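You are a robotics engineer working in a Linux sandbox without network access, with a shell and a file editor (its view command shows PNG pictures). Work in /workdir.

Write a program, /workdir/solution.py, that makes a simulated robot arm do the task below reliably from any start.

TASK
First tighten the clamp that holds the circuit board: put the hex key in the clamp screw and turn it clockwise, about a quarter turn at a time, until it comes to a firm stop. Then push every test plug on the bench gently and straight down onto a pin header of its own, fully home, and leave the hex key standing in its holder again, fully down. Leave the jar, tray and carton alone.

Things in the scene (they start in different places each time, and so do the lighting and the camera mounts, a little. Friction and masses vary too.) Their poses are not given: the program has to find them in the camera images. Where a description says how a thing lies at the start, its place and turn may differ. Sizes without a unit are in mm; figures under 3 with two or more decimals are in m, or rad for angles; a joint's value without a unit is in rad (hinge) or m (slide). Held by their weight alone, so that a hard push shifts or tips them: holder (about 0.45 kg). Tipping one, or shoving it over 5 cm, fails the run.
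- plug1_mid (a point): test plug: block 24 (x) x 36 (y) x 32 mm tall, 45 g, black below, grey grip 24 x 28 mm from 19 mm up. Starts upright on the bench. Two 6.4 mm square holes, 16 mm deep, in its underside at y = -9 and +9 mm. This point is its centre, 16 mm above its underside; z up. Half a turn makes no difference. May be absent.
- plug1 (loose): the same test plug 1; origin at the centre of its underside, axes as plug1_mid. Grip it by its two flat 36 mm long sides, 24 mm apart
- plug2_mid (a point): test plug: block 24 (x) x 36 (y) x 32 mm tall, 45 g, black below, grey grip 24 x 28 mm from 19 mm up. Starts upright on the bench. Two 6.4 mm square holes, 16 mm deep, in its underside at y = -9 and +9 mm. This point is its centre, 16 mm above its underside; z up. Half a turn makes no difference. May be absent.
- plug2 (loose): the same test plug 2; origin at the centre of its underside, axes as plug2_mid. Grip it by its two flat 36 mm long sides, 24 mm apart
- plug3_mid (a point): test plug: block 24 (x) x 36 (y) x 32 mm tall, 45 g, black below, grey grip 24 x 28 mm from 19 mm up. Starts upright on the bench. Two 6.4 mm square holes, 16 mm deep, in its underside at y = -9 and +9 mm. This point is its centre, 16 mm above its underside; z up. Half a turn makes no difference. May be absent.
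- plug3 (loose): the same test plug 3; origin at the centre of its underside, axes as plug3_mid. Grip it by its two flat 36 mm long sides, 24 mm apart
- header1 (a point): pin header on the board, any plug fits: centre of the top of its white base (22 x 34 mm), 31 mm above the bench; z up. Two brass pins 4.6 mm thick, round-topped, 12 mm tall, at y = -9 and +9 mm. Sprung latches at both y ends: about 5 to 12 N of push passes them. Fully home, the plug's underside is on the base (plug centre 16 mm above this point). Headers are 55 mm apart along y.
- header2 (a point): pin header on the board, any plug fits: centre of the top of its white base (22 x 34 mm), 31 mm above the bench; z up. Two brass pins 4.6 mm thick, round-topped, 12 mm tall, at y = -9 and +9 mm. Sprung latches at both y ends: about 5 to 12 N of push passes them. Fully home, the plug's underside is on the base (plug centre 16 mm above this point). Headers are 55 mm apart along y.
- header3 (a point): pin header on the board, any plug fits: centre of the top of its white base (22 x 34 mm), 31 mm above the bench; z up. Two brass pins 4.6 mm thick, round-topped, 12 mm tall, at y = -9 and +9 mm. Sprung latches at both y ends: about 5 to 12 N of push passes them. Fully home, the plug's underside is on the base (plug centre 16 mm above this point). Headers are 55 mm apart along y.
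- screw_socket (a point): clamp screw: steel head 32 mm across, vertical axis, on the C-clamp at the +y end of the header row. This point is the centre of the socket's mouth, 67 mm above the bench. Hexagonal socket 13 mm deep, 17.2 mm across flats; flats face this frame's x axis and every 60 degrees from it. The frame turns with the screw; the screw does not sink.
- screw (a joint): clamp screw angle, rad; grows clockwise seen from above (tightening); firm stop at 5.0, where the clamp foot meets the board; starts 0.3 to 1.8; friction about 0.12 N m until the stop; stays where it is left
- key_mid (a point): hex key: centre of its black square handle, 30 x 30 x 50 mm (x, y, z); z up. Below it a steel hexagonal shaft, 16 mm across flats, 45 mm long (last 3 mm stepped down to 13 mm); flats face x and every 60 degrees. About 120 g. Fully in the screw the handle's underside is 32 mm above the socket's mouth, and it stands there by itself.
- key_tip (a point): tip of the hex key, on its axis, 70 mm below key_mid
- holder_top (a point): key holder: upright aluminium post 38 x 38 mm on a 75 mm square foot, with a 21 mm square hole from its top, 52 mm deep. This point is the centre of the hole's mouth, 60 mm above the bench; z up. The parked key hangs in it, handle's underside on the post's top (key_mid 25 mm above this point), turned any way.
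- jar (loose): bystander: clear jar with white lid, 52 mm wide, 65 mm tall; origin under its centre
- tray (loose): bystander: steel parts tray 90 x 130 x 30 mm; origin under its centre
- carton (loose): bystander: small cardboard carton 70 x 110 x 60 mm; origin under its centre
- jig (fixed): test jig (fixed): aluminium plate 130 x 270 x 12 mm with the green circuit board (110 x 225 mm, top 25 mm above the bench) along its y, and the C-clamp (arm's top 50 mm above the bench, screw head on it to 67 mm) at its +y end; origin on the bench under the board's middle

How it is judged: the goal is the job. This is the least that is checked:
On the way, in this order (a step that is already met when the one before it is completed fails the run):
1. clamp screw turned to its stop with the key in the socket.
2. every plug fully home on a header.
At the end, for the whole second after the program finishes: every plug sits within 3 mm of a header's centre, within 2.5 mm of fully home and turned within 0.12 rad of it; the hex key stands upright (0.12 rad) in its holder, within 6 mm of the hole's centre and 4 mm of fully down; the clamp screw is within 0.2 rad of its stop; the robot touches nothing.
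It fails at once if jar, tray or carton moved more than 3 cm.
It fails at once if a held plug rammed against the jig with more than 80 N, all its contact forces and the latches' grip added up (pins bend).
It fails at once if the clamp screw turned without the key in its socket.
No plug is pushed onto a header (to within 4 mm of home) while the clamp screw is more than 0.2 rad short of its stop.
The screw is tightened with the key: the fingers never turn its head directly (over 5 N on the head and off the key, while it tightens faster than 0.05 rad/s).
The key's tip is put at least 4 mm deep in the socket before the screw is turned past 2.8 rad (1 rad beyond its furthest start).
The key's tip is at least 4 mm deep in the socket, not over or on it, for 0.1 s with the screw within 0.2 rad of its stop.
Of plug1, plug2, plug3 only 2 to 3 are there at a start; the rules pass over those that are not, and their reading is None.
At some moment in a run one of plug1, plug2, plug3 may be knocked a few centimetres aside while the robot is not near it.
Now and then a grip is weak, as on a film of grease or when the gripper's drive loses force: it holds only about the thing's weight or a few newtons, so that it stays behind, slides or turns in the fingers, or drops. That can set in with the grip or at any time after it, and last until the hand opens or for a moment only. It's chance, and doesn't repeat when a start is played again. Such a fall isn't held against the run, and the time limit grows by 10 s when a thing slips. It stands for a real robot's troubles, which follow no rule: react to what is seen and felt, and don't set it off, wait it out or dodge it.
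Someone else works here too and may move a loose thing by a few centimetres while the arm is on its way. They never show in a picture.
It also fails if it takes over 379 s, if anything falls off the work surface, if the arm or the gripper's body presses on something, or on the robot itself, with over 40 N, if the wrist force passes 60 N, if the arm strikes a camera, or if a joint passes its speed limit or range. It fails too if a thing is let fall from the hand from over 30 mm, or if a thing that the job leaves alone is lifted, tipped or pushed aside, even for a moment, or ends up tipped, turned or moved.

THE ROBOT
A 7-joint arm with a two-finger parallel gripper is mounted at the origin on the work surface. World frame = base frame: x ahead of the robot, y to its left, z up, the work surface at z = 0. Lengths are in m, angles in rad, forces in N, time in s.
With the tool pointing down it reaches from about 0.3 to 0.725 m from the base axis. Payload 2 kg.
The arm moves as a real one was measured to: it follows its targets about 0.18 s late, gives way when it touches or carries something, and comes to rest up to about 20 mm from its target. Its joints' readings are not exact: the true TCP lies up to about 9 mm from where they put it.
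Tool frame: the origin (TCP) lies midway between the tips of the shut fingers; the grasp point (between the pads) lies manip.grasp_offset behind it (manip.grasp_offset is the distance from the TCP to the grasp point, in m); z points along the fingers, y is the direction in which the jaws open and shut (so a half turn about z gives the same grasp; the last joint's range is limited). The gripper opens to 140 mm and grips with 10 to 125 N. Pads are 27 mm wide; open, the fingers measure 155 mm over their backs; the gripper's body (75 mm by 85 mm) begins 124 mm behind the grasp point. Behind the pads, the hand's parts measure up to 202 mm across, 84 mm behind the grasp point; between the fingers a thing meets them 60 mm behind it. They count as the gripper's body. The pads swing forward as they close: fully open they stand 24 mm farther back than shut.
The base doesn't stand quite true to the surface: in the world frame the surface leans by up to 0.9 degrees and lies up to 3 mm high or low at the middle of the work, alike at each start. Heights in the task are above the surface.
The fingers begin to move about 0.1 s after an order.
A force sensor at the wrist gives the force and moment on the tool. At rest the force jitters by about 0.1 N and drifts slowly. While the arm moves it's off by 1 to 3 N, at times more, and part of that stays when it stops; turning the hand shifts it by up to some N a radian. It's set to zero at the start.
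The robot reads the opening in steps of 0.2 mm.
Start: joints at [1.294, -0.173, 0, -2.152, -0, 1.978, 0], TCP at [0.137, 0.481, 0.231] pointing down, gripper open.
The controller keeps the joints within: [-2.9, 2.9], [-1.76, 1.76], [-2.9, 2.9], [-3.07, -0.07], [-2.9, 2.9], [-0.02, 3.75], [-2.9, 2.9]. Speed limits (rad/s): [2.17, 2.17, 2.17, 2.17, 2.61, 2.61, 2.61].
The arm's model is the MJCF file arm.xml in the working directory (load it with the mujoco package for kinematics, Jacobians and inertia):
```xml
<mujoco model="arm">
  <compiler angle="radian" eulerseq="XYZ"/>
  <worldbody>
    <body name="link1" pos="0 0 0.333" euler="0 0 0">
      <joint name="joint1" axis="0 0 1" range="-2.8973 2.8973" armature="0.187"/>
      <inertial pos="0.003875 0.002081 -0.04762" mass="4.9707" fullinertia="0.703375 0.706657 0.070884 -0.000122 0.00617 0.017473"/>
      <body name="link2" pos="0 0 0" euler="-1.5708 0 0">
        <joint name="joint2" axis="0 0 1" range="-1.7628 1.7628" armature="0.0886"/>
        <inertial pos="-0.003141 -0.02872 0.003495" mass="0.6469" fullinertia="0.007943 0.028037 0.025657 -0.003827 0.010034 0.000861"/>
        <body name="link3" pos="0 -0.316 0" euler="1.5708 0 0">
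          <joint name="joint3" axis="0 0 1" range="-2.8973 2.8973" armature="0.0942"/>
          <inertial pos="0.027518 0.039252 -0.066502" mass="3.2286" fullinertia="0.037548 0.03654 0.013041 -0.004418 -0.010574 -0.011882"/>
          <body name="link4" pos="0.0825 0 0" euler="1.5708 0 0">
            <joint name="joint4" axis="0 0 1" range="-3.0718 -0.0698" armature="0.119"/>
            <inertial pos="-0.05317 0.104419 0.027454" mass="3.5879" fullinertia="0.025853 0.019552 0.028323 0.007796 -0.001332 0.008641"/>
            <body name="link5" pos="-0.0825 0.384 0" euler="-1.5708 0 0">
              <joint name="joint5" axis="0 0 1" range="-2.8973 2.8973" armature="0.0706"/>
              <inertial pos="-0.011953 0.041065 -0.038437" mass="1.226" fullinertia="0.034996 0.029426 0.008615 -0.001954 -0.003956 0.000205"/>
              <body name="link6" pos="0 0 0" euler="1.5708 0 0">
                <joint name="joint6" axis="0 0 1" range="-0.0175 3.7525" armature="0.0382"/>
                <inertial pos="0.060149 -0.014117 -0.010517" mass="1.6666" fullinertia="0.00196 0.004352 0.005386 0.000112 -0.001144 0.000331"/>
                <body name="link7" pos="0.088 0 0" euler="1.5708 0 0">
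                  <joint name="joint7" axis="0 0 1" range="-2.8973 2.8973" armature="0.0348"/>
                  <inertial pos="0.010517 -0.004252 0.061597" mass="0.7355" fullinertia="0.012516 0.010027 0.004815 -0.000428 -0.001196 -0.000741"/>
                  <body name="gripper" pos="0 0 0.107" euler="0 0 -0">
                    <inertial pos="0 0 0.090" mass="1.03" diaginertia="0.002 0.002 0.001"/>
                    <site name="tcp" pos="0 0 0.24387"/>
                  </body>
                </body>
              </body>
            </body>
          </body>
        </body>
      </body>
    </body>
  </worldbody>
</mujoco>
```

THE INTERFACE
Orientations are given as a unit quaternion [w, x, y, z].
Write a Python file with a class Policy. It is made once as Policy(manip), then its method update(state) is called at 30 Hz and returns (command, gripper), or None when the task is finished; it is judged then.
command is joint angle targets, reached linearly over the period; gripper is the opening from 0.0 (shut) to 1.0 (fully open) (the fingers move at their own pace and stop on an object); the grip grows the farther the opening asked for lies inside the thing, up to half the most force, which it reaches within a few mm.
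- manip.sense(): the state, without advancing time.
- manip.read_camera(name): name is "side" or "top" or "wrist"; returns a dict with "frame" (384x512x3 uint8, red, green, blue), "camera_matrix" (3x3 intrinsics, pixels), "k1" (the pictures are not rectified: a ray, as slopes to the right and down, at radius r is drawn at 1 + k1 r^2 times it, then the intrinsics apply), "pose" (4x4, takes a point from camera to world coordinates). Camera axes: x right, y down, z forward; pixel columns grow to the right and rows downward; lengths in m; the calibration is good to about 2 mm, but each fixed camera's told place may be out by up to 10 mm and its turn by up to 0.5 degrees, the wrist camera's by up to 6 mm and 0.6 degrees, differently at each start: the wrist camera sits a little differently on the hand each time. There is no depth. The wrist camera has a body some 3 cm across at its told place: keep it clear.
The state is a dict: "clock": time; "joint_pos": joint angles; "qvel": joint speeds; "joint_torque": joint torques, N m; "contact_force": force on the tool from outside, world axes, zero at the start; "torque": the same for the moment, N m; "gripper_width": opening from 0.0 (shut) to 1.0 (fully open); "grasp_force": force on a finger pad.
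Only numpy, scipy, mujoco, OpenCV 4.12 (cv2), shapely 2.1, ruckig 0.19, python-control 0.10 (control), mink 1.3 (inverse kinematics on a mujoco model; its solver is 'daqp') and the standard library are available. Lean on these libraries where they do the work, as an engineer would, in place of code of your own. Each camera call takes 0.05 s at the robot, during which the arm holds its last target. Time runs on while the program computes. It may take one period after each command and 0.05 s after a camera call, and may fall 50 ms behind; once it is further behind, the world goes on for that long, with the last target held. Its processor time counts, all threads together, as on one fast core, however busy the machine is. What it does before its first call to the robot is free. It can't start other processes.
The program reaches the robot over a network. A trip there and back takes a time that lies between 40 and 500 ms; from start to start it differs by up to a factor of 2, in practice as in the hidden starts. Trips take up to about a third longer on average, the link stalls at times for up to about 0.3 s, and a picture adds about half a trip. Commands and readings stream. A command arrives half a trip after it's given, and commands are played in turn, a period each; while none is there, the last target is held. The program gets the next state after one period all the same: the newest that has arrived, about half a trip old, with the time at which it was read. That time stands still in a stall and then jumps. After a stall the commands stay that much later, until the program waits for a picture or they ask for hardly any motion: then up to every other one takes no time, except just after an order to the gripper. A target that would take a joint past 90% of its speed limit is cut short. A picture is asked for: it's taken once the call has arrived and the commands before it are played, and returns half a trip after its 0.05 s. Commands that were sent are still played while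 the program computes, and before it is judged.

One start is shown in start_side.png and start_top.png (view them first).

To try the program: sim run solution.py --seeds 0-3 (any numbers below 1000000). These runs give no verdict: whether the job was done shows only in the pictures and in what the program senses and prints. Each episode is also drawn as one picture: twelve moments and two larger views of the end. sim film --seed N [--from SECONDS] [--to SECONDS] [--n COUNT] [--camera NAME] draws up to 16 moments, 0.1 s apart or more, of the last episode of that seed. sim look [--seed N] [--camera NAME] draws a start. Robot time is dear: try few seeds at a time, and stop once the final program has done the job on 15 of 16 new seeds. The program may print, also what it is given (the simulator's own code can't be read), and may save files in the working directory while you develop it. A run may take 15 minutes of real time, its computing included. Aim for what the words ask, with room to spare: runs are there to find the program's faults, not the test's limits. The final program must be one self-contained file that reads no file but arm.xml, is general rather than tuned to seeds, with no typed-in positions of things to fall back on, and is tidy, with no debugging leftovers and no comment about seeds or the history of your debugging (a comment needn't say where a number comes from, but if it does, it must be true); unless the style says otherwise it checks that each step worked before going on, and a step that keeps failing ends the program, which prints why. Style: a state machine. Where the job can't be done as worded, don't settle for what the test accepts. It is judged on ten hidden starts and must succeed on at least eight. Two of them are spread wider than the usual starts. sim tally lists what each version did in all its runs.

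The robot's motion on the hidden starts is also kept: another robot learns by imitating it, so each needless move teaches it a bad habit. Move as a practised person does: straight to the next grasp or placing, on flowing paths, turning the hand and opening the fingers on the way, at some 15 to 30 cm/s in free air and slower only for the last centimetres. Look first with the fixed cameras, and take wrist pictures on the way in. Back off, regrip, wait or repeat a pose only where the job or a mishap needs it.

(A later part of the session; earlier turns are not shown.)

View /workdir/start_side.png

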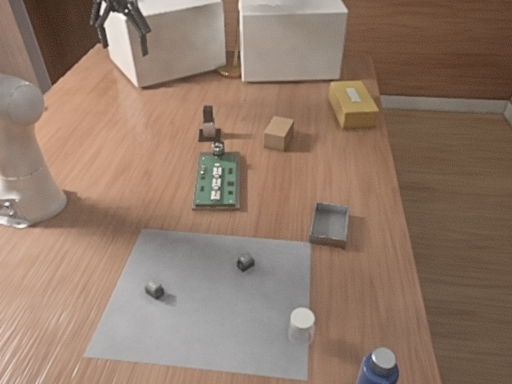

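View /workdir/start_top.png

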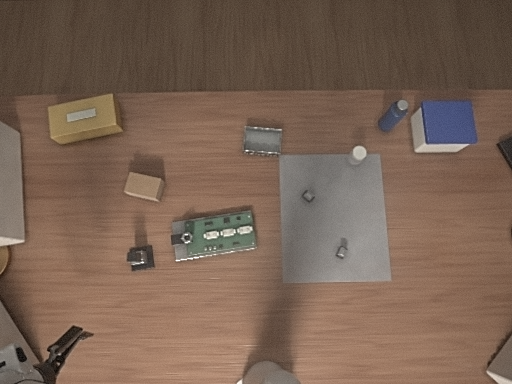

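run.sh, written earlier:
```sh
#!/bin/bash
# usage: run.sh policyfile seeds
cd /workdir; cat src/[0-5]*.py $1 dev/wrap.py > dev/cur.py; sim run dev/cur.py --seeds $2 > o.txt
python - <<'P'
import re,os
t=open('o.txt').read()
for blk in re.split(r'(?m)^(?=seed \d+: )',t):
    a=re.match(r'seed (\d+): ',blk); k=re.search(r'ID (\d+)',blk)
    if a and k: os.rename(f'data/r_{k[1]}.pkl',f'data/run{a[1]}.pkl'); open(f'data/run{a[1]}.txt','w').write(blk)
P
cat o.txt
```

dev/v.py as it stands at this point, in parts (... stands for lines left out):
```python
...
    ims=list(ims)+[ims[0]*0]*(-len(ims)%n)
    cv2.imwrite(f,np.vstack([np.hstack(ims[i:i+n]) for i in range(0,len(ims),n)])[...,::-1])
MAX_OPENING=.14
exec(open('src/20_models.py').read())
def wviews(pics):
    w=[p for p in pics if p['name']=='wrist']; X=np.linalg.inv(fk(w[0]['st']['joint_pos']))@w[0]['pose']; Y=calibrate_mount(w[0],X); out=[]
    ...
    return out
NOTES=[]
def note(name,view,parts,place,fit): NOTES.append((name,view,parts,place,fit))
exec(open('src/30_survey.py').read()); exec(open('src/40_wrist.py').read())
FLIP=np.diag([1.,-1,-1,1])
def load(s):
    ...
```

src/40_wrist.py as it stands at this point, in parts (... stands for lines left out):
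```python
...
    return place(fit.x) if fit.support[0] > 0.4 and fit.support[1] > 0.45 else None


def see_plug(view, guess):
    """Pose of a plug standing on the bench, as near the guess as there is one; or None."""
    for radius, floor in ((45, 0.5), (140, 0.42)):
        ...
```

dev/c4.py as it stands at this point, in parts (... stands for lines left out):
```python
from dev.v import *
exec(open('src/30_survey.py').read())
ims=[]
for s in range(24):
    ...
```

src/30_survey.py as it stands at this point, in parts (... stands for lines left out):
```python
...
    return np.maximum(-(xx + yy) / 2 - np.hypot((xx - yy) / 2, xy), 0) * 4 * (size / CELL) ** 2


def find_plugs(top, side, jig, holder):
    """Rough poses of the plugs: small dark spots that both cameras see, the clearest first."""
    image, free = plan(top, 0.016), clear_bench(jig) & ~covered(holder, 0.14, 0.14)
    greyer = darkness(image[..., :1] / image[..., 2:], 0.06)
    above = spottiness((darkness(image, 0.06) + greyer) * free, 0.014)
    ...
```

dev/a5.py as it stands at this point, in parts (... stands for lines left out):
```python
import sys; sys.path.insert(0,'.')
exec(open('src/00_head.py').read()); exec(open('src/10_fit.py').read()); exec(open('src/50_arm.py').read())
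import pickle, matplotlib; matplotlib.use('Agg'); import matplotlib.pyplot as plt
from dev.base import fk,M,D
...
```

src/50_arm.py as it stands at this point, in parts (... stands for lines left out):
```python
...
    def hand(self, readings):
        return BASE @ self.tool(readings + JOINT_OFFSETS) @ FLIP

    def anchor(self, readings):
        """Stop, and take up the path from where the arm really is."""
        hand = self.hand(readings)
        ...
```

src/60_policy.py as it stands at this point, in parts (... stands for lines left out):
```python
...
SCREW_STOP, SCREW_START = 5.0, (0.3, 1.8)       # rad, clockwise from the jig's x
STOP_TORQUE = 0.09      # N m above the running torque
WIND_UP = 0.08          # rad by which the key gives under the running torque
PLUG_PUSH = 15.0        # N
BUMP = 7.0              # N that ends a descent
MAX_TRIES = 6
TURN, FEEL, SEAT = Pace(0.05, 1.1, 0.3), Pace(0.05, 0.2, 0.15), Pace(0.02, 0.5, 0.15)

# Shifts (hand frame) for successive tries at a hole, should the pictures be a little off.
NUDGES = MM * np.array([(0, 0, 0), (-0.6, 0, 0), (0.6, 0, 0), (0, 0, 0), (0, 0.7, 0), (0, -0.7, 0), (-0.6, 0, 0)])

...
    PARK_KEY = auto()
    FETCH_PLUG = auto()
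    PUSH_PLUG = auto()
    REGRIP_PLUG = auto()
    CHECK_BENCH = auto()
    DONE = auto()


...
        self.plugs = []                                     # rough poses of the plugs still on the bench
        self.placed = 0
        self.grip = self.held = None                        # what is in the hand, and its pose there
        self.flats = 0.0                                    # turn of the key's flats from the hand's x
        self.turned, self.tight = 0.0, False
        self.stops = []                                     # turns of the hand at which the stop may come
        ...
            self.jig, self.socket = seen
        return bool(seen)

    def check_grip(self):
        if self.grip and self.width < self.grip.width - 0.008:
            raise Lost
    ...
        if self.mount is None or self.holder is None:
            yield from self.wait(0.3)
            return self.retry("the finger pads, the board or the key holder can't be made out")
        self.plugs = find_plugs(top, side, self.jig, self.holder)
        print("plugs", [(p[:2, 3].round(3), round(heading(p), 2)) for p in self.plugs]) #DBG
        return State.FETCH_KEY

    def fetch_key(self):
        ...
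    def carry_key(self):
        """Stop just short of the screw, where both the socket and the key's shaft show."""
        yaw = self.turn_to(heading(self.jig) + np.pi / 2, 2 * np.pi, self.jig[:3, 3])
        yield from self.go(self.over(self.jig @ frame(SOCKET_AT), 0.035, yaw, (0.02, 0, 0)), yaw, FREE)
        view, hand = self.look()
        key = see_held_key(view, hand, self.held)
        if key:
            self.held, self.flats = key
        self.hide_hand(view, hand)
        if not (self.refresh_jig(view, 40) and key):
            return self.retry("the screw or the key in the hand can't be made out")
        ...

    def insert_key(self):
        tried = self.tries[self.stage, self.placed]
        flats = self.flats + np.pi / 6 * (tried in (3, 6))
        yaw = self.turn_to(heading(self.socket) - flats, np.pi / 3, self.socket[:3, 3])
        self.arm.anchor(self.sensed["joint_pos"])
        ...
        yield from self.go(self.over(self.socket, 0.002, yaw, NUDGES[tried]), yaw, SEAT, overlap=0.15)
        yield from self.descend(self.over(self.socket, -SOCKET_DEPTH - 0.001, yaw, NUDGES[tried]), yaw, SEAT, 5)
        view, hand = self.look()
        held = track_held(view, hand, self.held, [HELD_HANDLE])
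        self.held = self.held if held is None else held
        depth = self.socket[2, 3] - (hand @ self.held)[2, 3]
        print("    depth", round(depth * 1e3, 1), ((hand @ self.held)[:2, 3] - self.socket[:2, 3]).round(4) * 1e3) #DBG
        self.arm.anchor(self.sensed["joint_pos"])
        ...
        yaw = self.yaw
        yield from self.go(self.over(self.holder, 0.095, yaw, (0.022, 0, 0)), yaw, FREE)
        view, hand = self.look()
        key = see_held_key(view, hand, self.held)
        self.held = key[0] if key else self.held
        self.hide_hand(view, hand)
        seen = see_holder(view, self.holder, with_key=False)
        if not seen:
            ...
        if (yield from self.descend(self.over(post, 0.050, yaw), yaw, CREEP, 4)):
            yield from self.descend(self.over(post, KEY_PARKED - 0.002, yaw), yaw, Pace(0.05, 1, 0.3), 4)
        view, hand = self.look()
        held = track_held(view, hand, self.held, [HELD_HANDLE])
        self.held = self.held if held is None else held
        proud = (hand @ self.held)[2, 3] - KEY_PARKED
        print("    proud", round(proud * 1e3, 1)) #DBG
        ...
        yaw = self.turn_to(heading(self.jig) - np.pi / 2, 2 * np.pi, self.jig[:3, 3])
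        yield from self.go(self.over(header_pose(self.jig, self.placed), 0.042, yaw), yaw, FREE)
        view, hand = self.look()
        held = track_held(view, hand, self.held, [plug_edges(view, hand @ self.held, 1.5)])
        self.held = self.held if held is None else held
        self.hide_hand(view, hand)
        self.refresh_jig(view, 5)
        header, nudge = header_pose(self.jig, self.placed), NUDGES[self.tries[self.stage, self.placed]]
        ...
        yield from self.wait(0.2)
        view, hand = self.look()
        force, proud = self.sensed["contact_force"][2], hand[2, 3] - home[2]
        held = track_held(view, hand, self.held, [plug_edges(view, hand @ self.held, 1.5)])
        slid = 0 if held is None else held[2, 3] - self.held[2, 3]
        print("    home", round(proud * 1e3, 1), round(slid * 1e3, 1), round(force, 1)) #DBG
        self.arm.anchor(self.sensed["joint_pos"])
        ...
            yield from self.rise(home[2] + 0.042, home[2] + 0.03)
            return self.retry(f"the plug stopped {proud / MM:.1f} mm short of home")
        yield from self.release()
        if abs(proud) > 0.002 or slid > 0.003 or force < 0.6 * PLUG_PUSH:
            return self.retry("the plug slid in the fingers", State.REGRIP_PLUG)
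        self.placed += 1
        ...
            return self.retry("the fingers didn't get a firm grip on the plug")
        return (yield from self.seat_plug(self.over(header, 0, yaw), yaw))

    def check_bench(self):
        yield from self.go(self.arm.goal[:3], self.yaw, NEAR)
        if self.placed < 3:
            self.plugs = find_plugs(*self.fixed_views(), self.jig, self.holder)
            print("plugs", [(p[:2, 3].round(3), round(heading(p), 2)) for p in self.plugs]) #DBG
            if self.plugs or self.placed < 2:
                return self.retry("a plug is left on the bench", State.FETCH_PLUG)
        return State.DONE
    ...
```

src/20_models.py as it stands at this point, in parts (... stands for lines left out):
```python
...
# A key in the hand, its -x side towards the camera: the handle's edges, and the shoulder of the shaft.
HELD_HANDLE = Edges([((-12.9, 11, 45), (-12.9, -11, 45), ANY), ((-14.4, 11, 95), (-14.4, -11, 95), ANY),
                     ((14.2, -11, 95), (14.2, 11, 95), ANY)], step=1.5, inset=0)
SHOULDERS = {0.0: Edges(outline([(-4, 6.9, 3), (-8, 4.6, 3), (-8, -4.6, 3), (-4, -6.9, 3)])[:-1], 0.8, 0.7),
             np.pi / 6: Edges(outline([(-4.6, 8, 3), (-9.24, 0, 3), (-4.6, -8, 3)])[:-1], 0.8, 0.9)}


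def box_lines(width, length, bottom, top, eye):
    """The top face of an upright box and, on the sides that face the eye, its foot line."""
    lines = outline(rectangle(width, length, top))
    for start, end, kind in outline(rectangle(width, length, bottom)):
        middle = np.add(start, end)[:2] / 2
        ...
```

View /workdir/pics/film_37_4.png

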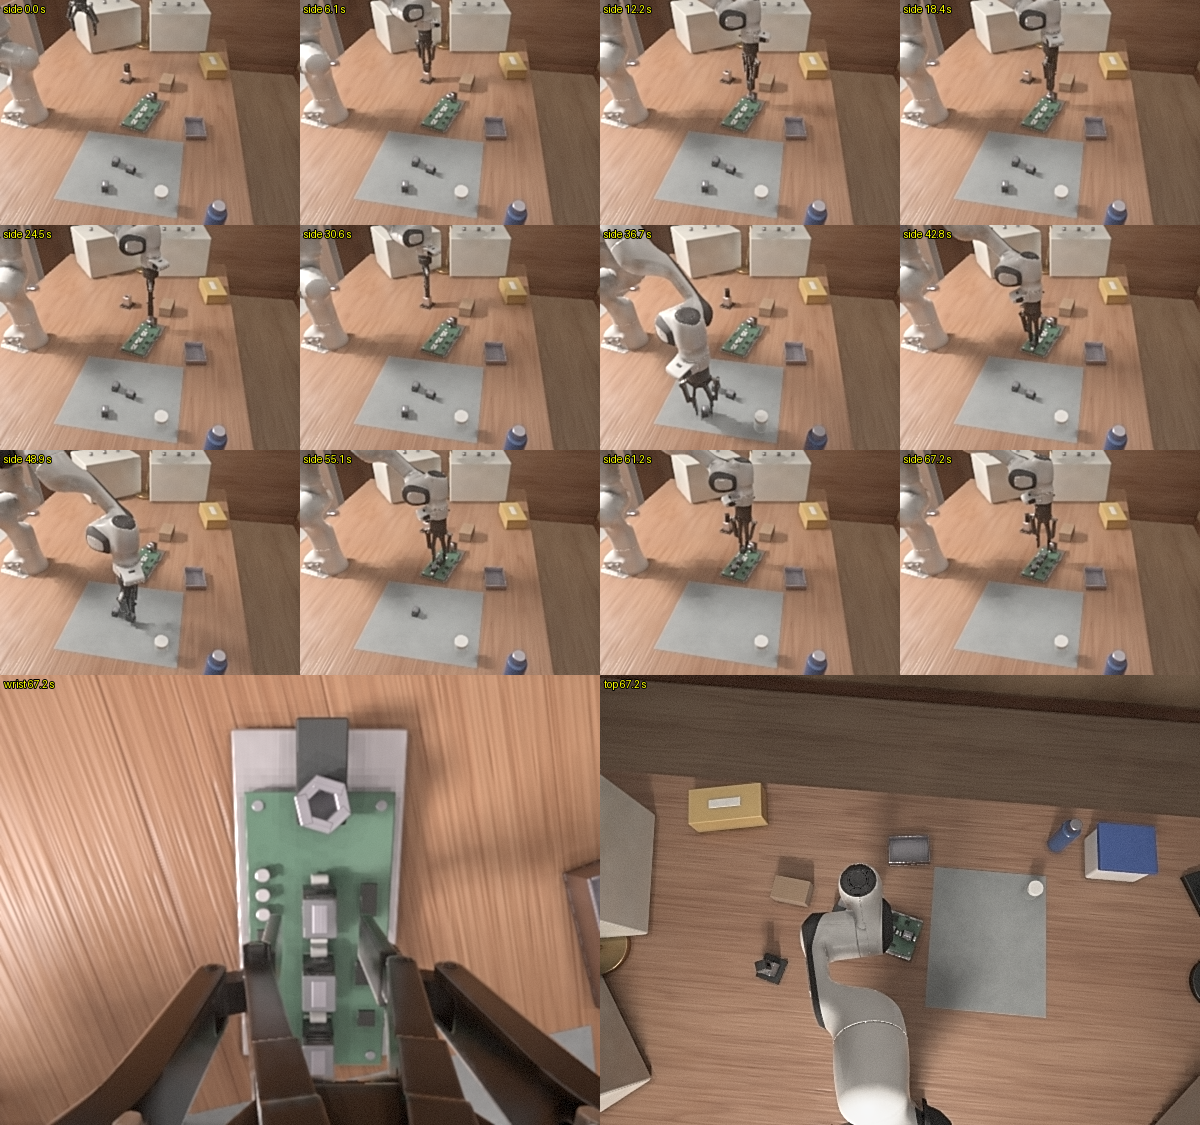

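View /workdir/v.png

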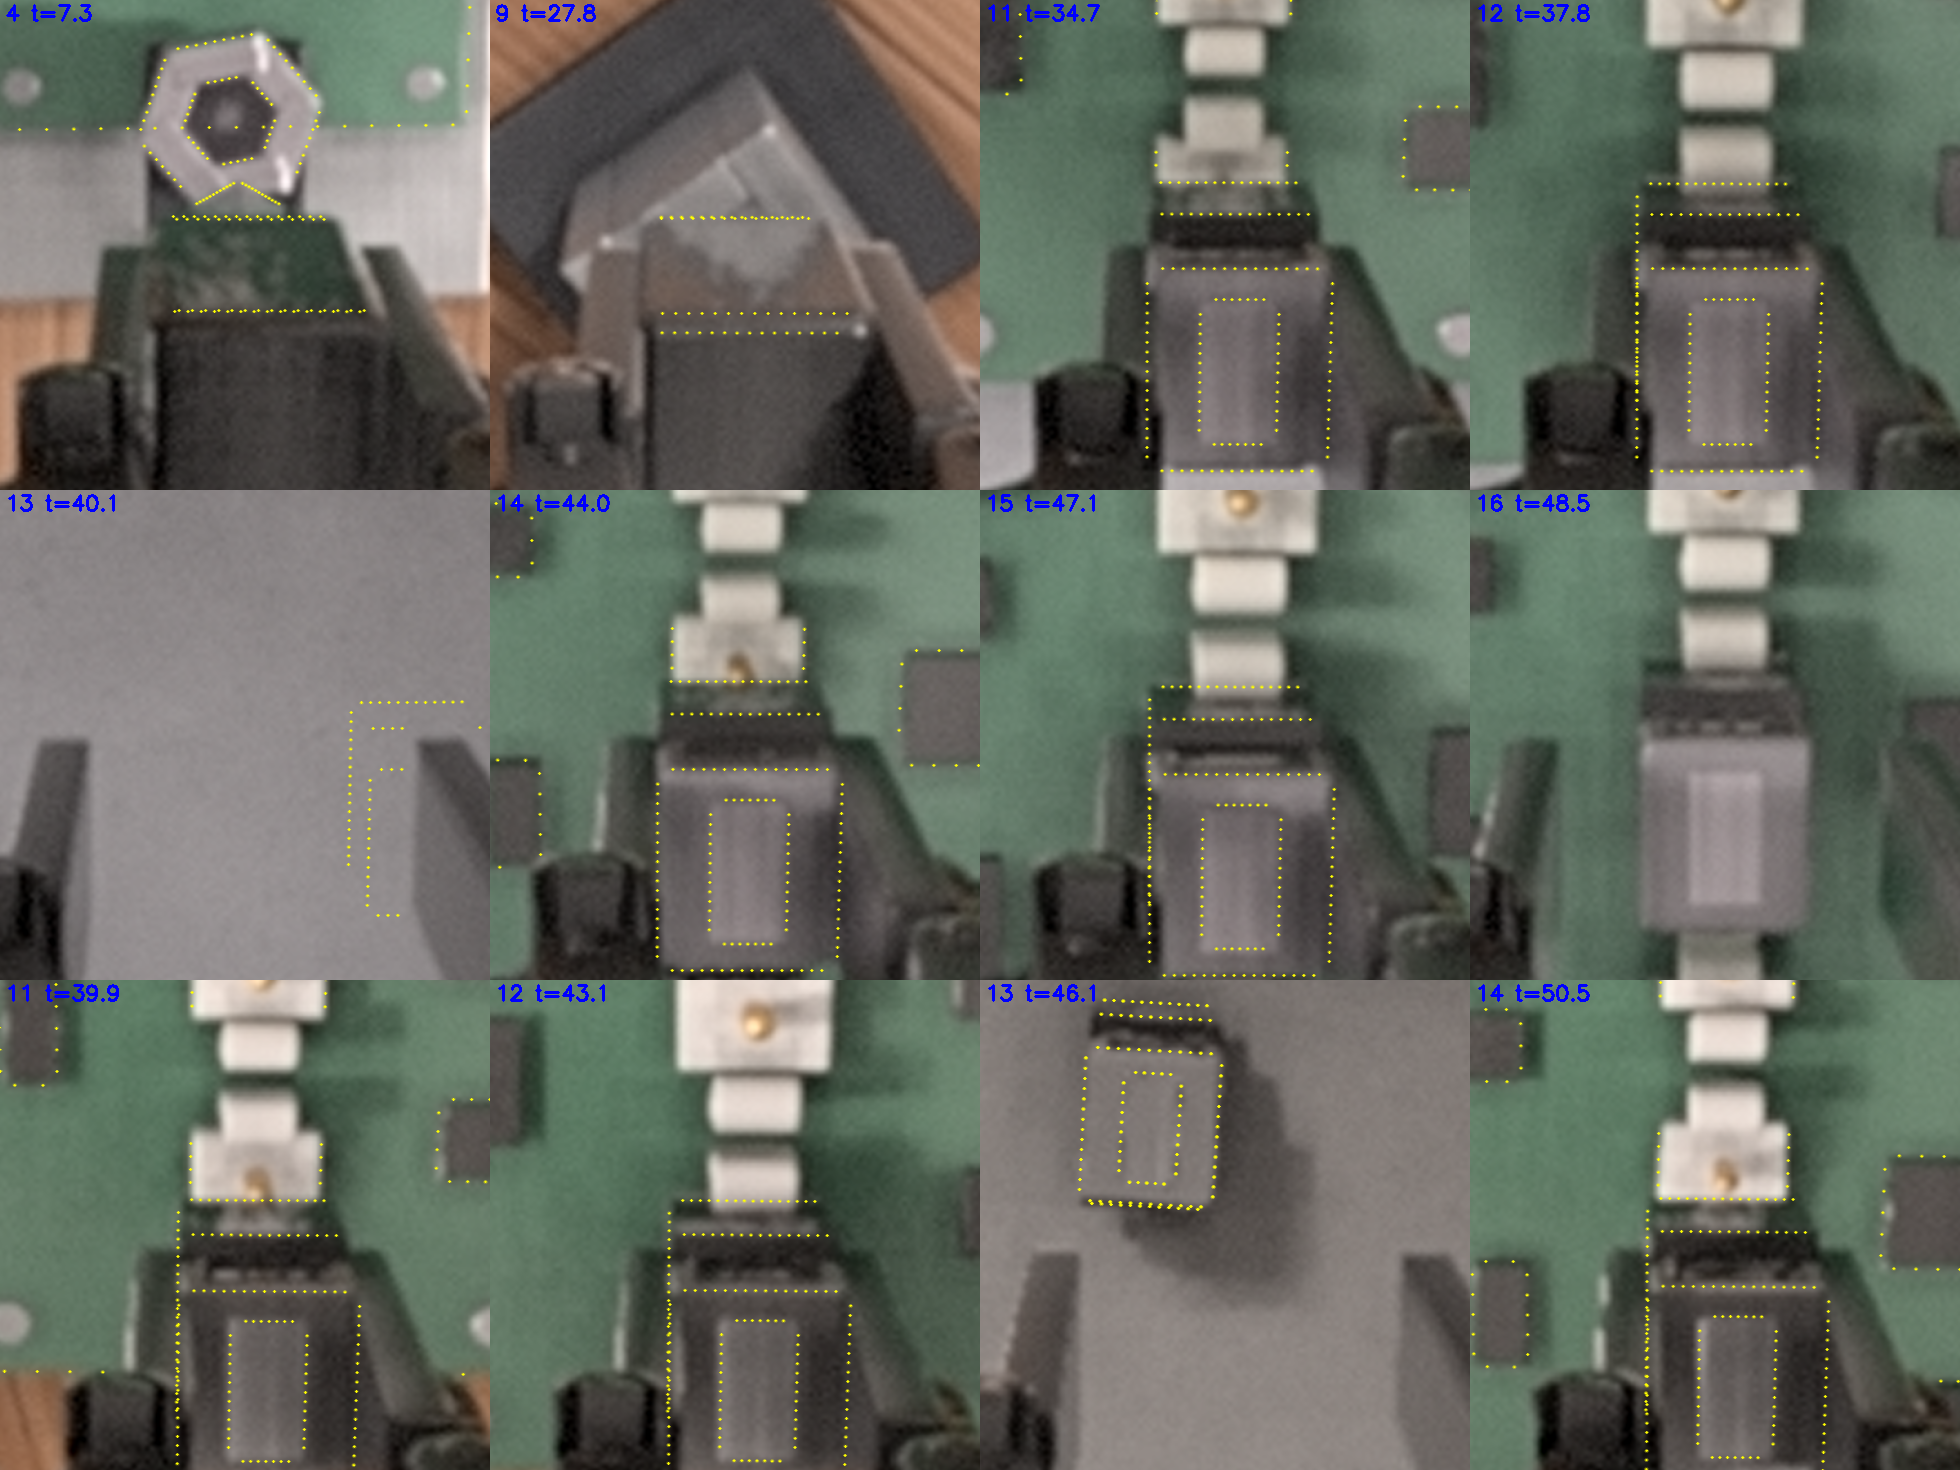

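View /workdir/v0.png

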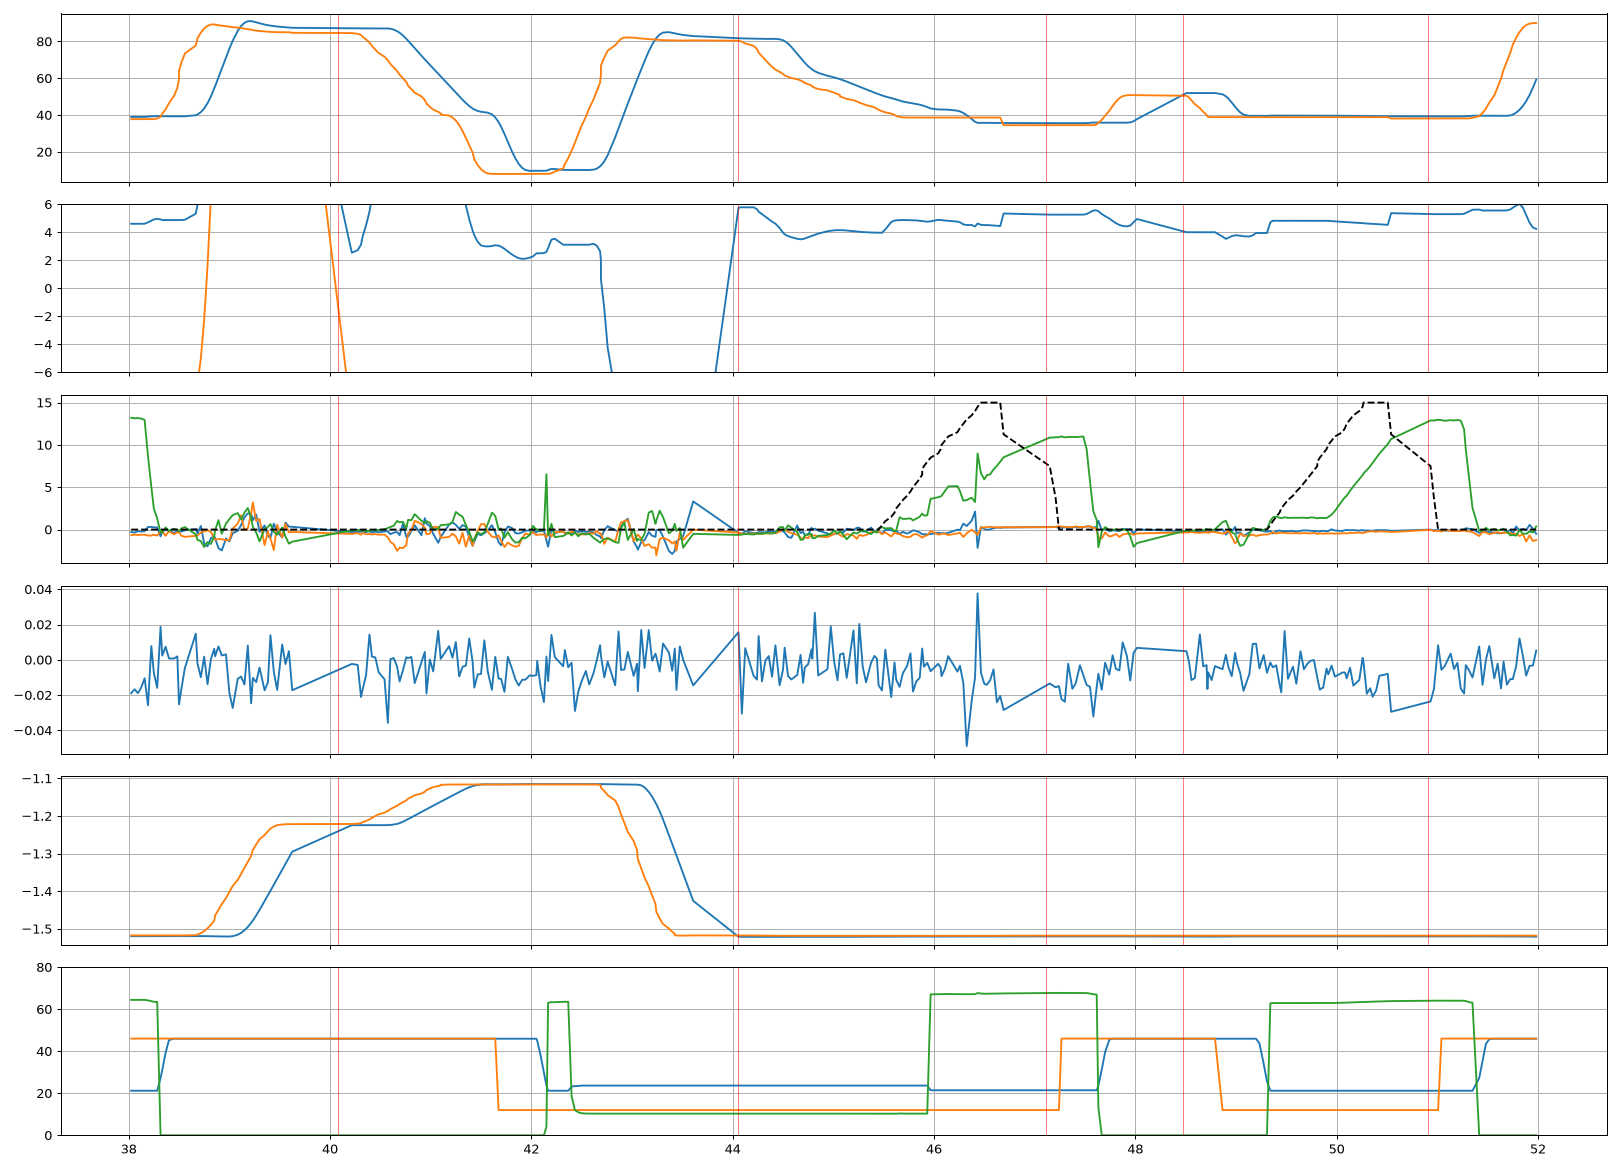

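```bash
cd /workdir; python - <<'E'
s=open('src/40_wrist.py').read()
a=s.index('def see_plug')
s=s[:a]+'''def has_plug_colours(view, pose):
    """A grey top, with a darker ledge at one end at least."""
    spots = MM * np.array([[(x, y, z) for x in (-8, -4, 0, 4, 8)] for y, z in ((0, 32), (16.5, 19), (-16.5, 19))])
    top, *ledges = view.sample(view.project(apply(pose, spots))).mean(1)
    return top[0] < 1.3 * top[2] and min(ledge.sum() for ledge in ledges) < 0.85 * top.sum()


def see_plug(view, guess):
    """Pose of a plug standing on the bench, as near the guess as there is one; or None."""
    def edges_at(pose):
        return plug_edges(view, pose, 3)

    for radius, floor in ((45, 0.44), (140, 0.38)):
        _, pose = match(view, edges_at, (*guess[:2, 3], 0), HALF_TURN, radius, 0.025)
        score, pose = match(view, edges_at, pose[:3, 3], HALF_TURN, 8, 0.025)
        parts = [plug_edges(view, pose)]
        fit = view.fit(parts, lambda x: [upright(x)], [*pose[:3, 3], heading(pose)], [0.01, 0.01, 0.0002, 0.2])
        note(f"plug {score:.2f} {has_plug_colours(view, upright(fit.x))}", view, parts, lambda x: [upright(x)], fit) #DBG
        if score > floor and fit.support[0] > 0.45 and has_plug_colours(view, upright(fit.x)):
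            return upright(fit.x)
    return None


def see_held(view, hand, held, models, tips=(0,), slides=np.arange(-0.027, 0.028, 0.003)):
    """Pose in the hand of the thing held, and how well each model (a list of parts) matches it; or None.

    Only if it isn't about where it was is it taken to have slid or tipped between the pads."""
    def place(x):
        return hand @ frame(x[:3], 0, (0, x[3], 0)) @ held

    def best(guesses, radius):
        options = list(itertools.product(range(len(models)), guesses))
        found = view.search([(models[m], [place(x)] * len(models[m])) for m, x in options], radius)
        scores = [max(score for score, index, _ in found if options[index][0] == m) for m in range(len(models))]
        score, index, shift = found[0]
        return score, scores, np.add(options[index][1], (shift[1] * 0.0006, 0, 0, 0))

    score, scores, guess = best([(0, 0, 0, 0)], 4)
    sigma = [0.002, 0.0004, 0.0003, 0.005]
    if score < 0.45:
        moved = best([(0, 0, z, tip) for z in slides for tip in tips], 16)
        print("    moved?", round(score, 2), round(moved[0], 2), moved[2].round(4)) #DBG
        if moved[0] > score + 0.15:
            score, scores, guess = moved
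            sigma = [0.002, 0.0004, 0.002, 0.03 if len(tips) > 1 else 0.005]
    parts = models[np.argmax(scores)]
    fit = view.fit(parts, lambda x: [place(x)] * len(parts), guess, sigma, reaches=(3, 2, 1.5))
    note(f"held {np.round(scores, 2)}", view, parts, lambda x: [place(x)] * len(parts), fit) #DBG
    return (np.linalg.inv(hand) @ place(fit.x), scores) if score > 0.25 else None


'''
open('src/40_wrist.py','w').write(s)

s=open('src/30_survey.py').read()
s=s.replace('def find_plugs(top, side, jig, holder):','''def behind_arm(view, skeleton):
    """Grid cells that the arm, given as a chain of points, hides from the camera."""
    mask, eye = np.zeros(GRID.shape[:2], np.uint8), view.pose[:3, 3]
    scales = eye[2] / (eye[2] - skeleton[:, 2])
    cells = np.int32((eye[:2] + (skeleton - eye)[:, :2] * scales[:, None] - GRID[0, 0]) / CELL)[:, ::-1]
    for start, end, scale in zip(cells.tolist(), cells[1:].tolist(), np.maximum(scales, np.roll(scales, -1))):
        cv2.line(mask, start, end, 1, int(0.2 * scale / CELL))
    return mask > 0


def find_plugs(top, side, free):''').replace('image, free = plan(top, 0.016), clear_bench(jig) & ~covered(holder, 0.14, 0.14)','image = plan(top, 0.016)').replace("of the plugs:","of the plugs on the free cells:")
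open('src/30_survey.py','w').write(s)

s=open('src/50_arm.py').read()
s=s.replace("    def anchor(",'''    def skeleton(self, readings):
        """The shoulder, the joints beyond it and the fingertips."""
        self.tool(readings + JOINT_OFFSETS)
        return apply(BASE, np.vstack([self.scratch.xpos[2:], self.scratch.site_xpos]))

    def anchor(''')
open('src/50_arm.py','w').write(s)

s=open('src/60_policy.py').read()
s=s.replace("PLUG_PUSH = 15.0","PLUG_PUSH = 18.0").replace("force < 0.6 * PLUG_PUSH","force < 0.7 * PLUG_PUSH")
s=s.replace("    def check_grip(",'''    def refresh_plugs(self, top, side):
        free = clear_bench(self.jig) & ~covered(self.holder, 0.14, 0.14)
        self.plugs = find_plugs(top, side, free & ~behind_arm(top, self.arm.skeleton(self.sensed["joint_pos"])))
        print("plugs", [(p[:2, 3].round(3), round(heading(p), 2)) for p in self.plugs]) #DBG

    def refresh_held(self, view, hand, models, **options):
        """Update the pose of the thing in the hand; each model's score, or None if it isn't made out."""
        seen = see_held(view, hand, self.held, models, **options)
        self.held, scores = seen or (self.held, None)
        self.hide_hand(view, hand)
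        return scores

    def check_grip(''')
s=s.replace('''        self.plugs = find_plugs(top, side, self.jig, self.holder)
        print("plugs", [(p[:2, 3].round(3), round(heading(p), 2)) for p in self.plugs]) #DBG
''','''        self.refresh_plugs(top, side)
''').replace('''            self.plugs = find_plugs(*self.fixed_views(), self.jig, self.holder)
            print("plugs", [(p[:2, 3].round(3), round(heading(p), 2)) for p in self.plugs]) #DBG
''','''            self.refresh_plugs(*self.fixed_views())
''')
s=s.replace('''        key = see_held_key(view, hand, self.held)
        if key:
            self.held, self.flats = key
        self.hide_hand(view, hand)
        if not (self.refresh_jig(view, 40) and key):
            return self.retry("the screw or the key in the hand can't be made out")
''','''        scores = self.refresh_held(view, hand, HELD_KEY, tips=TIPS)
        if not (self.refresh_jig(view, 40) and scores):
            return self.retry("the screw or the key in the hand can't be made out")
        self.flats, self.flats_sure = np.pi / 6 * np.argmax(scores), np.ptp(scores) > 0.08
''').replace("0.035, yaw, (0.02, 0, 0))","0.033, yaw, (0.027, 0, 0))").replace("(tried in (3, 6))","(tried in ((3, 6) if self.flats_sure else (1, 3, 6)))")
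s=s.replace("self.flats = 0.0                                    #","self.flats, self.flats_sure = 0.0, False            #")
s=s.replace('''        held = track_held(view, hand, self.held, [HELD_HANDLE])
        self.held = self.held if held is None else held
''','''        self.refresh_held(view, hand, [[HELD_HANDLE]], slides=PUSHED_UP)
''')
s=s.replace('''        key = see_held_key(view, hand, self.held)
        self.held = key[0] if key else self.held
        self.hide_hand(view, hand)
''','''        self.refresh_held(view, hand, HELD_KEY, tips=TIPS)
''')
s=s.replace('''        held = track_held(view, hand, self.held, [plug_edges(view, hand @ self.held, 1.5)])
        self.held = self.held if held is None else held
        self.hide_hand(view, hand)
        self.refresh_jig(view, 5)
''','''        seen = self.refresh_held(view, hand, [[plug_edges(view, hand @ self.held, 1.5)]], tips=TIPS)
        if not seen or abs(self.held[0, 2]) > 0.07 or abs(self.held[0, 3]) > 0.006 or self.held[2, 3] < -0.02:
            return self.retry("the plug sits badly in the fingers", State.PUT_PLUG_BACK)
        self.refresh_jig(view, 5)
''')
s=s.replace('''        held = track_held(view, hand, self.held, [plug_edges(view, hand @ self.held, 1.5)])
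        slid = 0 if held is None else held[2, 3] - self.held[2, 3]
''','''        before = self.held[2, 3]
        self.refresh_held(view, hand, [[plug_edges(view, hand @ self.held, 1.5)]], slides=PUSHED_UP)
        slid = self.held[2, 3] - before
''')
s=s.replace("    REGRIP_PLUG = auto()\n","    REGRIP_PLUG = auto()\n    PUT_PLUG_BACK = auto()\n")
s=s.replace("    def check_bench(",'''    def put_plug_back(self):
        """Stand the plug where it was taken from, to grip it afresh."""
        place, yaw = self.plugs[0], self.yaw
        yaw = self.turn_to(heading(place) + np.pi / 2, np.pi, place[:3, 3])
        yield from self.go(self.over(place, 0.07, yaw), yaw, FREE, overlap=0.2)
        yield from self.go(self.over(place, 0.025, yaw), yaw, NEAR, overlap=0.1)
        yield from self.descend((*self.arm.goal[:2], PLUG.height - 0.003), yaw, CREEP, 3)
        yield from self.release()
        yield from self.rise(0.085, 0.05)
        return State.FETCH_PLUG

    def check_bench(''')
s=s.replace("# Shifts (hand","TIPS = np.arange(-3, 4) * 0.08                  # rad by which a thing may have tipped between the pads\nPUSHED_UP = np.arange(0.006, 0.05, 0.002)       # or m by which it may have been pushed up between them\n\n# Shifts (hand")
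open('src/60_policy.py','w').write(s)

s=open('src/20_models.py').read()
a=s.index('SHOULDERS ='); b=s.index('\n\ndef box_lines')
s=s[:a]+'''FLAT_AHEAD = Edges(outline([(-4, 6.9, 3), (-8, 4.6, 3), (-8, -4.6, 3), (-4, -6.9, 3)])[:-1], 0.7, 0.7)
CORNER_AHEAD = Edges(outline([(-4.6, 8, 3), (-9.24, 0, 3), (-4.6, -8, 3)])[:-1], 0.7, 0.9)
HELD_KEY = [[HELD_HANDLE, FLAT_AHEAD], [HELD_HANDLE, CORNER_AHEAD]]
'''+s[b:]
open('src/20_models.py','w').write(s)
E
cat > dev/sum.sh <<'E'
grep -E "^seed [0-9]+: |upsets|^ +[A-Z_]+: |Giving|Traceback|Error|depth|short|proud|home|plug [0-9]|moved\?|held \[.* .*\] \[|plugs|standing|on header" o.txt | sed 's/peaks (forces.*limit)://; s/np.float64//g; s/array//g' | cut -c1-220
E
dev/run.sh src/60_policy.py 5-12 >/dev/null; sh dev/sum.sh
```

```text
seed 5: ran (64.81 s, 0.59 s of it while the program computed)
   {'wrist_N': 16.14, 'joint_speed': 0.48}; upsets: ['plug3 knocked at 52.2 s']
    plugs [(([ 0.467, -0.212]), (0.0)), (([ 0.471, -0.078]), (2.79))]
        4 held [0.7  0.82] [-0.9, 0.2, 0.2, -7.2] [0.96, 1.0]
        6 held [0.67] [-0.1, 0.0, 0.2, 4.6] [0.82]
        depth 3.2 [-0.3 -0.3]
    INSERT_KEY: the key went only 3.2 mm into the socket
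        8 held [0.67] [-0.2, 0.0, 0.2, 0.9] [0.93]
        depth 12.2 [ 0.7 -0.5]
        short 0.037
        moved? 0.45 0.51 [-0.0018  0.      0.009  -0.08  ]
        10 held [0.45 0.41] [0.7, -0.0, -0.0, -7.6] [0.4, 0.81]
        moved? 0.45 0.45 [-0.0036  0.      0.006   0.    ]
        11 held [0.45] [-1.1, 0.0, 0.0, 2.9] [0.47]
        proud 0.5
        12 plug 0.65 True [471.5, -214.9, -0.0, 4.1] [0.6]
        13 held [0.59] [1.0, 0.4, -0.2, -9.2] [0.57]
        14 held [0.6] [0.2, 0.1, -0.1, -6.9] [0.57]
        home -0.7 -0.1 16.0
        15 plug 0.43 True [491.4, -120.4, 0.0, 2759.6] [0.74]
        15 plug 0.43 True [491.4, -120.4, 0.0, 2759.6] [0.74]
        16 held [0.5] [-1.0, 0.4, -0.1, -8.8] [0.51]
        17 held [0.56] [0.1, 0.2, -0.0, -2.9] [0.47]
        home -1.1 -0.0 15.9
    plugs []
seed 6: ran (59.87 s, 0.91 s of it while the program computed)
   {'wrist_N': 16.28, 'joint_speed': 0.49}; upsets: ['plug1 knocked at 18.4 s']
    plugs [(([ 0.532, -0.207]), (2.27)), (([ 0.432, -0.353]), (0.17))]
        4 held [0.61 0.71] [-0.5, 0.3, 0.2, -8.4] [0.82, 1.0]
        6 held [0.65] [-0.1, 0.0, 0.2, 3.1] [0.87]
        depth 12.8 [ 0.3 -0. ]
        short 0.02
        8 held [0.62 0.63] [-0.9, 0.6, 0.1, -4.2] [0.71, 0.58]
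        9 held [0.55] [-0.1, 0.0, 0.1, 4.3] [0.76]
        proud 0.2
        10 plug 0.27 False [540.1, -145.6, 0.0, 2183.6] [0.67]
        10 plug 0.36 False [547.2, -140.6, 0.0, 2185.8] [0.9]
    FETCH_PLUG: no plug where one was expected
        11 plug 0.56 True [432.9, -351.9, 0.0, 77.6] [0.65]
        12 held [0.51] [0.5, -0.3, -0.1, -5.1] [0.73]
        13 held [0.52] [0.0, 0.0, -0.1, 2.1] [0.64]
        home -0.4 -0.1 16.3
    plugs []
    CHECK_BENCH: a plug is left on the bench
    plugs []
    CHECK_BENCH: a plug is left on the bench
    plugs []
    CHECK_BENCH: a plug is left on the bench
    plugs []
    CHECK_BENCH: a plug is left on the bench
    plugs []
    CHECK_BENCH: a plug is left on the bench
    plugs []
    CHECK_BENCH: a plug is left on the bench
    plugs []
    Giving up in CHECK_BENCH: a plug is left on the bench
seed 7: ran (53.86 s, 0.48 s of it while the program computed)
   {'wrist_N': 16.43, 'joint_speed': 0.54}; upsets: ['plug2 knocked at 28.1 s']
    plugs [(([ 0.333, -0.343]), (0.35)), (([ 0.621, -0.075]), (0.35))]
        4 held [0.5  0.58] [-0.7, 0.5, 0.1, -11.0] [0.89, 0.81]
        6 held [0.48] [-0.1, -0.0, 0.0, 5.6] [0.58]
        depth 12.9 [-0.1 -0.3]
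        short 0.002
        8 held [0.7 0.8] [-0.9, 0.2, -0.1, -4.9] [0.67, 1.0]
        9 held [0.55] [0.0, -0.0, -0.0, 0.0] [0.64]
        proud 0.4
        10 plug 0.52 True [332.2, -345.0, 0.0, 295.0] [0.69]
        11 held [0.6] [1.5, -0.1, 0.1, -3.5] [0.77]
        12 held [0.55] [-0.2, 0.1, -0.1, -0.8] [0.66]
        home -0.6 -0.1 16.2
        13 plug 0.24 False [635.2, -40.8, -0.0, 1.2] [0.38]
        13 plug 0.52 True [573.1, -100.1, 0.0, 454.7] [0.7]
        14 held [0.63] [0.1, -0.2, -0.3, -12.1] [0.75]
        15 held [0.55] [0.1, 0.1, -0.2, -4.4] [0.65]
        home -0.3 -0.2 16.3
    plugs []
seed 8: ran (53.04 s, 0.51 s of it while the program computed)
   {'wrist_N': 16.14, 'joint_speed': 0.5}; upsets: ['plug2 knocked at 14.5 s', 'plug1 was moved 16 mm at 31.3 s']
    plugs [(([ 0.477, -0.221]), (0.52)), (([ 0.576, -0.188]), (0.87))]
        4 held [0.6  0.75] [-0.1, 0.4, -0.1, -7.5] [0.96, 1.0]
        6 held [0.64] [0.1, 0.0, 0.1, 2.1] [0.78]
        depth 13.3 [-0.1 -0. ]
        short -0.0
        8 held [0.57 0.61] [-1.5, 1.1, -0.1, -3.2] [0.78, 1.0]
        9 held [0.59] [0.1, 0.0, -0.0, -4.0] [0.73]
        proud 0.3
        10 plug 0.63 True [485.9, -200.5, -0.0, 568.8] [0.62]
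        11 held [0.59] [1.6, 0.0, -0.0, -5.9] [0.7]
        12 held [0.56] [0.0, 0.0, 0.0, -4.2] [0.7]
        home -0.8 0.0 16.1
        13 plug 0.19 False [642.8, -180.2, 0.0, 1204.0] [0.03]
        13 plug 0.56 True [578.3, -99.4, -0.0, 784.0] [0.72]
        14 held [0.67] [1.0, -0.1, -0.1, -8.1] [0.68]
        15 held [0.6] [0.4, 0.4, 0.0, -0.2] [0.65]
        home -1.8 0.0 15.6
    plugs []
seed 9: ran (67.42 s, 0.62 s of it while the program computed)
   {'wrist_N': 16.24, 'joint_speed': 0.63}; upsets: ['plug3 knocked at 36.5 s', 'plug1 was moved 22 mm at 37.8 s']
    plugs [(([ 0.498, -0.189]), (1.75)), (([ 0.454, -0.266]), (2.97)), (([ 0.659, -0.157]), (1.22)), (([0.708, 0.004]), (1.92))]
        4 held [0.53 0.63] [-0.2, 0.2, 0.1, -3.2] [0.78, 0.92]
        6 held [0.69] [-0.2, 0.0, 0.1, 2.0] [0.84]
        depth 12.4 [0.4 0. ]
        short 0.001
        8 held [0.5 0.5] [0.3, 0.3, 0.0, 2.2] [0.42, 0.63]
        9 held [0.54] [0.0, -0.0, -0.0, -1.0] [0.4]
        proud 0.1
        10 plug 0.51 True [492.5, -192.3, -0.0, 1917.7] [0.62]
        11 held [0.47] [1.6, 0.0, -0.0, -4.0] [0.51]
        moved? 0.44 0.42 [-0.0018  0.      0.006   0.    ]
        12 held [0.44] [0.0, 0.3, 0.0, -4.9] [0.51]
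        home -0.6 0.0 16.2
        13 plug 0.17 False [493.7, -315.3, 0.0, 324.9] [0.0]
        13 plug 0.58 True [388.2, -225.5, -0.0, 2900.1] [0.76]
        moved? 0.39 0.45 [ 0.0024  0.     -0.006   0.    ]
        14 held [0.39] [0.8, 0.5, -0.1, -9.2] [0.52]
        15 held [0.46] [0.3, 0.3, 0.1, -6.6] [0.57]
        home -1.1 0.1 15.6
        16 plug 0.49 True [634.8, -169.7, -0.0, 1468.2] [0.61]
        moved? 0.43 0.46 [-0.0042  0.     -0.009   0.24  ]
        17 held [0.43] [1.5, 0.3, 0.0, 4.6] [0.66]
        moved? 0.41 0.4 [-0.0012  0.      0.006   0.    ]
        18 held [0.41] [0.9, 0.2, -0.0, -2.0] [0.53]
        home -1.6 -0.0 14.9
seed 10: ran (65.13 s, 0.39 s of it while the program computed)
   {'wrist_N': 16.74, 'joint_speed': 0.62}; upsets: ['plug2 knocked at 15.1 s']
    plugs [(([ 0.412, -0.094]), (1.75)), (([ 0.562, -0.105]), (1.75)), (([ 0.487, -0.199]), (0.0))]
        4 held [0.52 0.61] [-1.0, 0.1, 0.0, -7.6] [0.89, 0.96]
        6 held [0.61] [-0.1, 0.0, 0.2, -0.0] [0.78]
        depth 13.0 [ 0.1 -0.1]
        short 0.006
        8 held [0.77 0.9 ] [0.0, 0.1, -0.2, -2.0] [0.91, 1.0]
        9 held [0.73] [-0.2, -0.0, -0.1, 5.7] [0.89]
        proud 0.0
        10 plug 0.45 True [458.4, -106.6, -0.0, 1722.3] [0.67]
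        11 held [0.67] [1.6, 0.2, -0.2, -6.3] [0.71]
        12 held [0.64] [0.0, -0.0, -0.1, -2.1] [0.6]
        home -0.7 -0.1 16.1
        13 plug 0.56 True [567.0, -108.3, -0.0, 1709.1] [0.53]
        14 held [0.64] [1.0, -0.1, -0.2, -12.0] [0.68]
        15 held [0.61] [0.1, -0.1, -0.0, -3.2] [0.7]
        home 0.1 -0.0 16.8
        16 plug 0.63 True [489.7, -206.5, 0.0, -28.2] [0.82]
        17 held [0.56] [0.4, -0.0, -0.2, -7.4] [0.75]
        18 held [0.57] [-0.2, 0.1, -0.1, 0.1] [0.68]
        home -0.2 -0.1 16.5
seed 11: ran (65.75 s, 0.91 s of it while the program computed)
   {'wrist_N': 16.46, 'joint_speed': 0.68}; upsets: ['plug2 knocked at 21.6 s']
    plugs [(([ 0.547, -0.224]), (1.22)), (([ 0.345, -0.244]), (0.7)), (([0.758, 0.071]), (2.27)), (([ 0.76 , -0.037]), (1.92))]
        4 held [0.62 0.67] [-0.4, 0.4, 0.0, -8.3] [0.91, 0.88]
        6 held [0.69] [0.0, 0.0, 0.2, 5.6] [0.84]
        depth 13.2 [-0.1 -0.7]
        short 0.019
        8 held [0.66 0.71] [-1.1, 0.6, 0.0, -7.1] [0.87, 1.0]
        9 held [0.58] [-0.3, 0.0, 0.1, 3.7] [0.84]
        proud 0.3
        10 plug 0.47 True [559.0, -226.4, -0.0, 1142.7] [0.69]
        11 held [0.57] [0.7, 0.2, -0.3, -5.3] [0.73]
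        12 held [0.51] [-0.0, -0.1, -0.1, -1.4] [0.66]
        home -0.4 -0.1 16.7
        13 plug 0.14 False [295.6, -247.0, -0.0, 1579.8] [0.27]
        13 plug 0.46 True [408.6, -230.3, 0.0, 644.4] [0.81]
        14 held [0.54] [0.6, 0.0, -0.2, -1.6] [0.72]
        15 held [0.53] [0.1, 0.0, 0.0, -2.6] [0.69]
        home -0.4 0.0 16.6
        16 plug 0.41 True [749.9, 88.2, 0.0, 2128.4] [0.47]
        16 plug 0.41 True [749.9, 88.2, 0.0, 2128.4] [0.47]
    FETCH_PLUG: the fingers didn't get a firm grip on the plug
        17 plug 0.35 False [761.3, 83.4, 0.0, 2111.0] [0.41]
        17 plug 0.47 False [710.6, 51.0, -0.0, 542.9] [0.44]
    FETCH_PLUG: no plug where one was expected
        18 plug 0.39 False [757.9, -31.4, -0.0, 538.8] [0.53]
        18 plug 0.31 True [717.7, 60.2, -0.0, 2096.1] [0.44]
    FETCH_PLUG: no plug where one was expected
    plugs []
seed 12: ran (73.78 s, 0.57 s of it while the program computed)
   {'wrist_N': 16.03, 'joint_speed': 0.62}; upsets: ['plug1 knocked at 14.1 s']
    plugs [(([ 0.371, -0.206]), (2.44)), (([ 0.547, -0.279]), (1.22)), (([ 0.599, -0.133]), (0.35))]
        4 held [0.6  0.75] [-1.3, 0.0, 0.0, -7.6] [0.93, 0.96]
        6 held [0.64] [0.1, 0.0, 0.0, -0.9] [0.76]
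        depth 12.7 [0.1 0.3]
        short -0.019
        8 held [0.62 0.67] [0.2, -0.1, -0.0, -11.7] [0.78, 1.0]
        9 held [0.65] [-0.0, 0.0, 0.1, -1.4] [0.69]
        proud 0.5
        10 plug 0.24 True [431.4, -198.7, -0.0, 2698.5] [0.44]
        10 plug 0.36 True [437.6, -211.3, 0.0, 825.5] [0.45]
    FETCH_PLUG: no plug where one was expected
        11 plug 0.66 True [554.8, -287.7, -0.0, 1176.3] [0.65]
        12 held [0.66] [1.5, 0.3, -0.0, -6.6] [0.75]
        13 held [0.64] [-0.1, 0.1, 0.0, -4.1] [0.58]
        home -0.8 0.0 16.4
        14 plug 0.63 True [602.4, -140.3, -0.0, 336.1] [0.61]
        15 held [0.56] [0.5, 0.4, -0.2, -6.0] [0.54]
        16 held [0.63] [0.3, 0.1, -0.2, -9.2] [0.62]
        home -1.1 -0.2 16.3
    plugs [(([ 0.44 , -0.202]), (2.62)), (([0.512, 0.467]), (2.09)), (([0.547, 0.477]), (0.35)), (([0.61 , 0.434]), (1.4))]
    CHECK_BENCH: a plug is left on the bench
        19 plug 0.59 True [445.1, -207.6, -0.0, 2560.4] [0.71]
        20 held [0.58] [0.9, 0.3, 0.0, -3.7] [0.65]
        21 held [0.62] [0.1, 0.0, -0.1, -3.2] [0.62]
        home -1.2 -0.1 15.8
```

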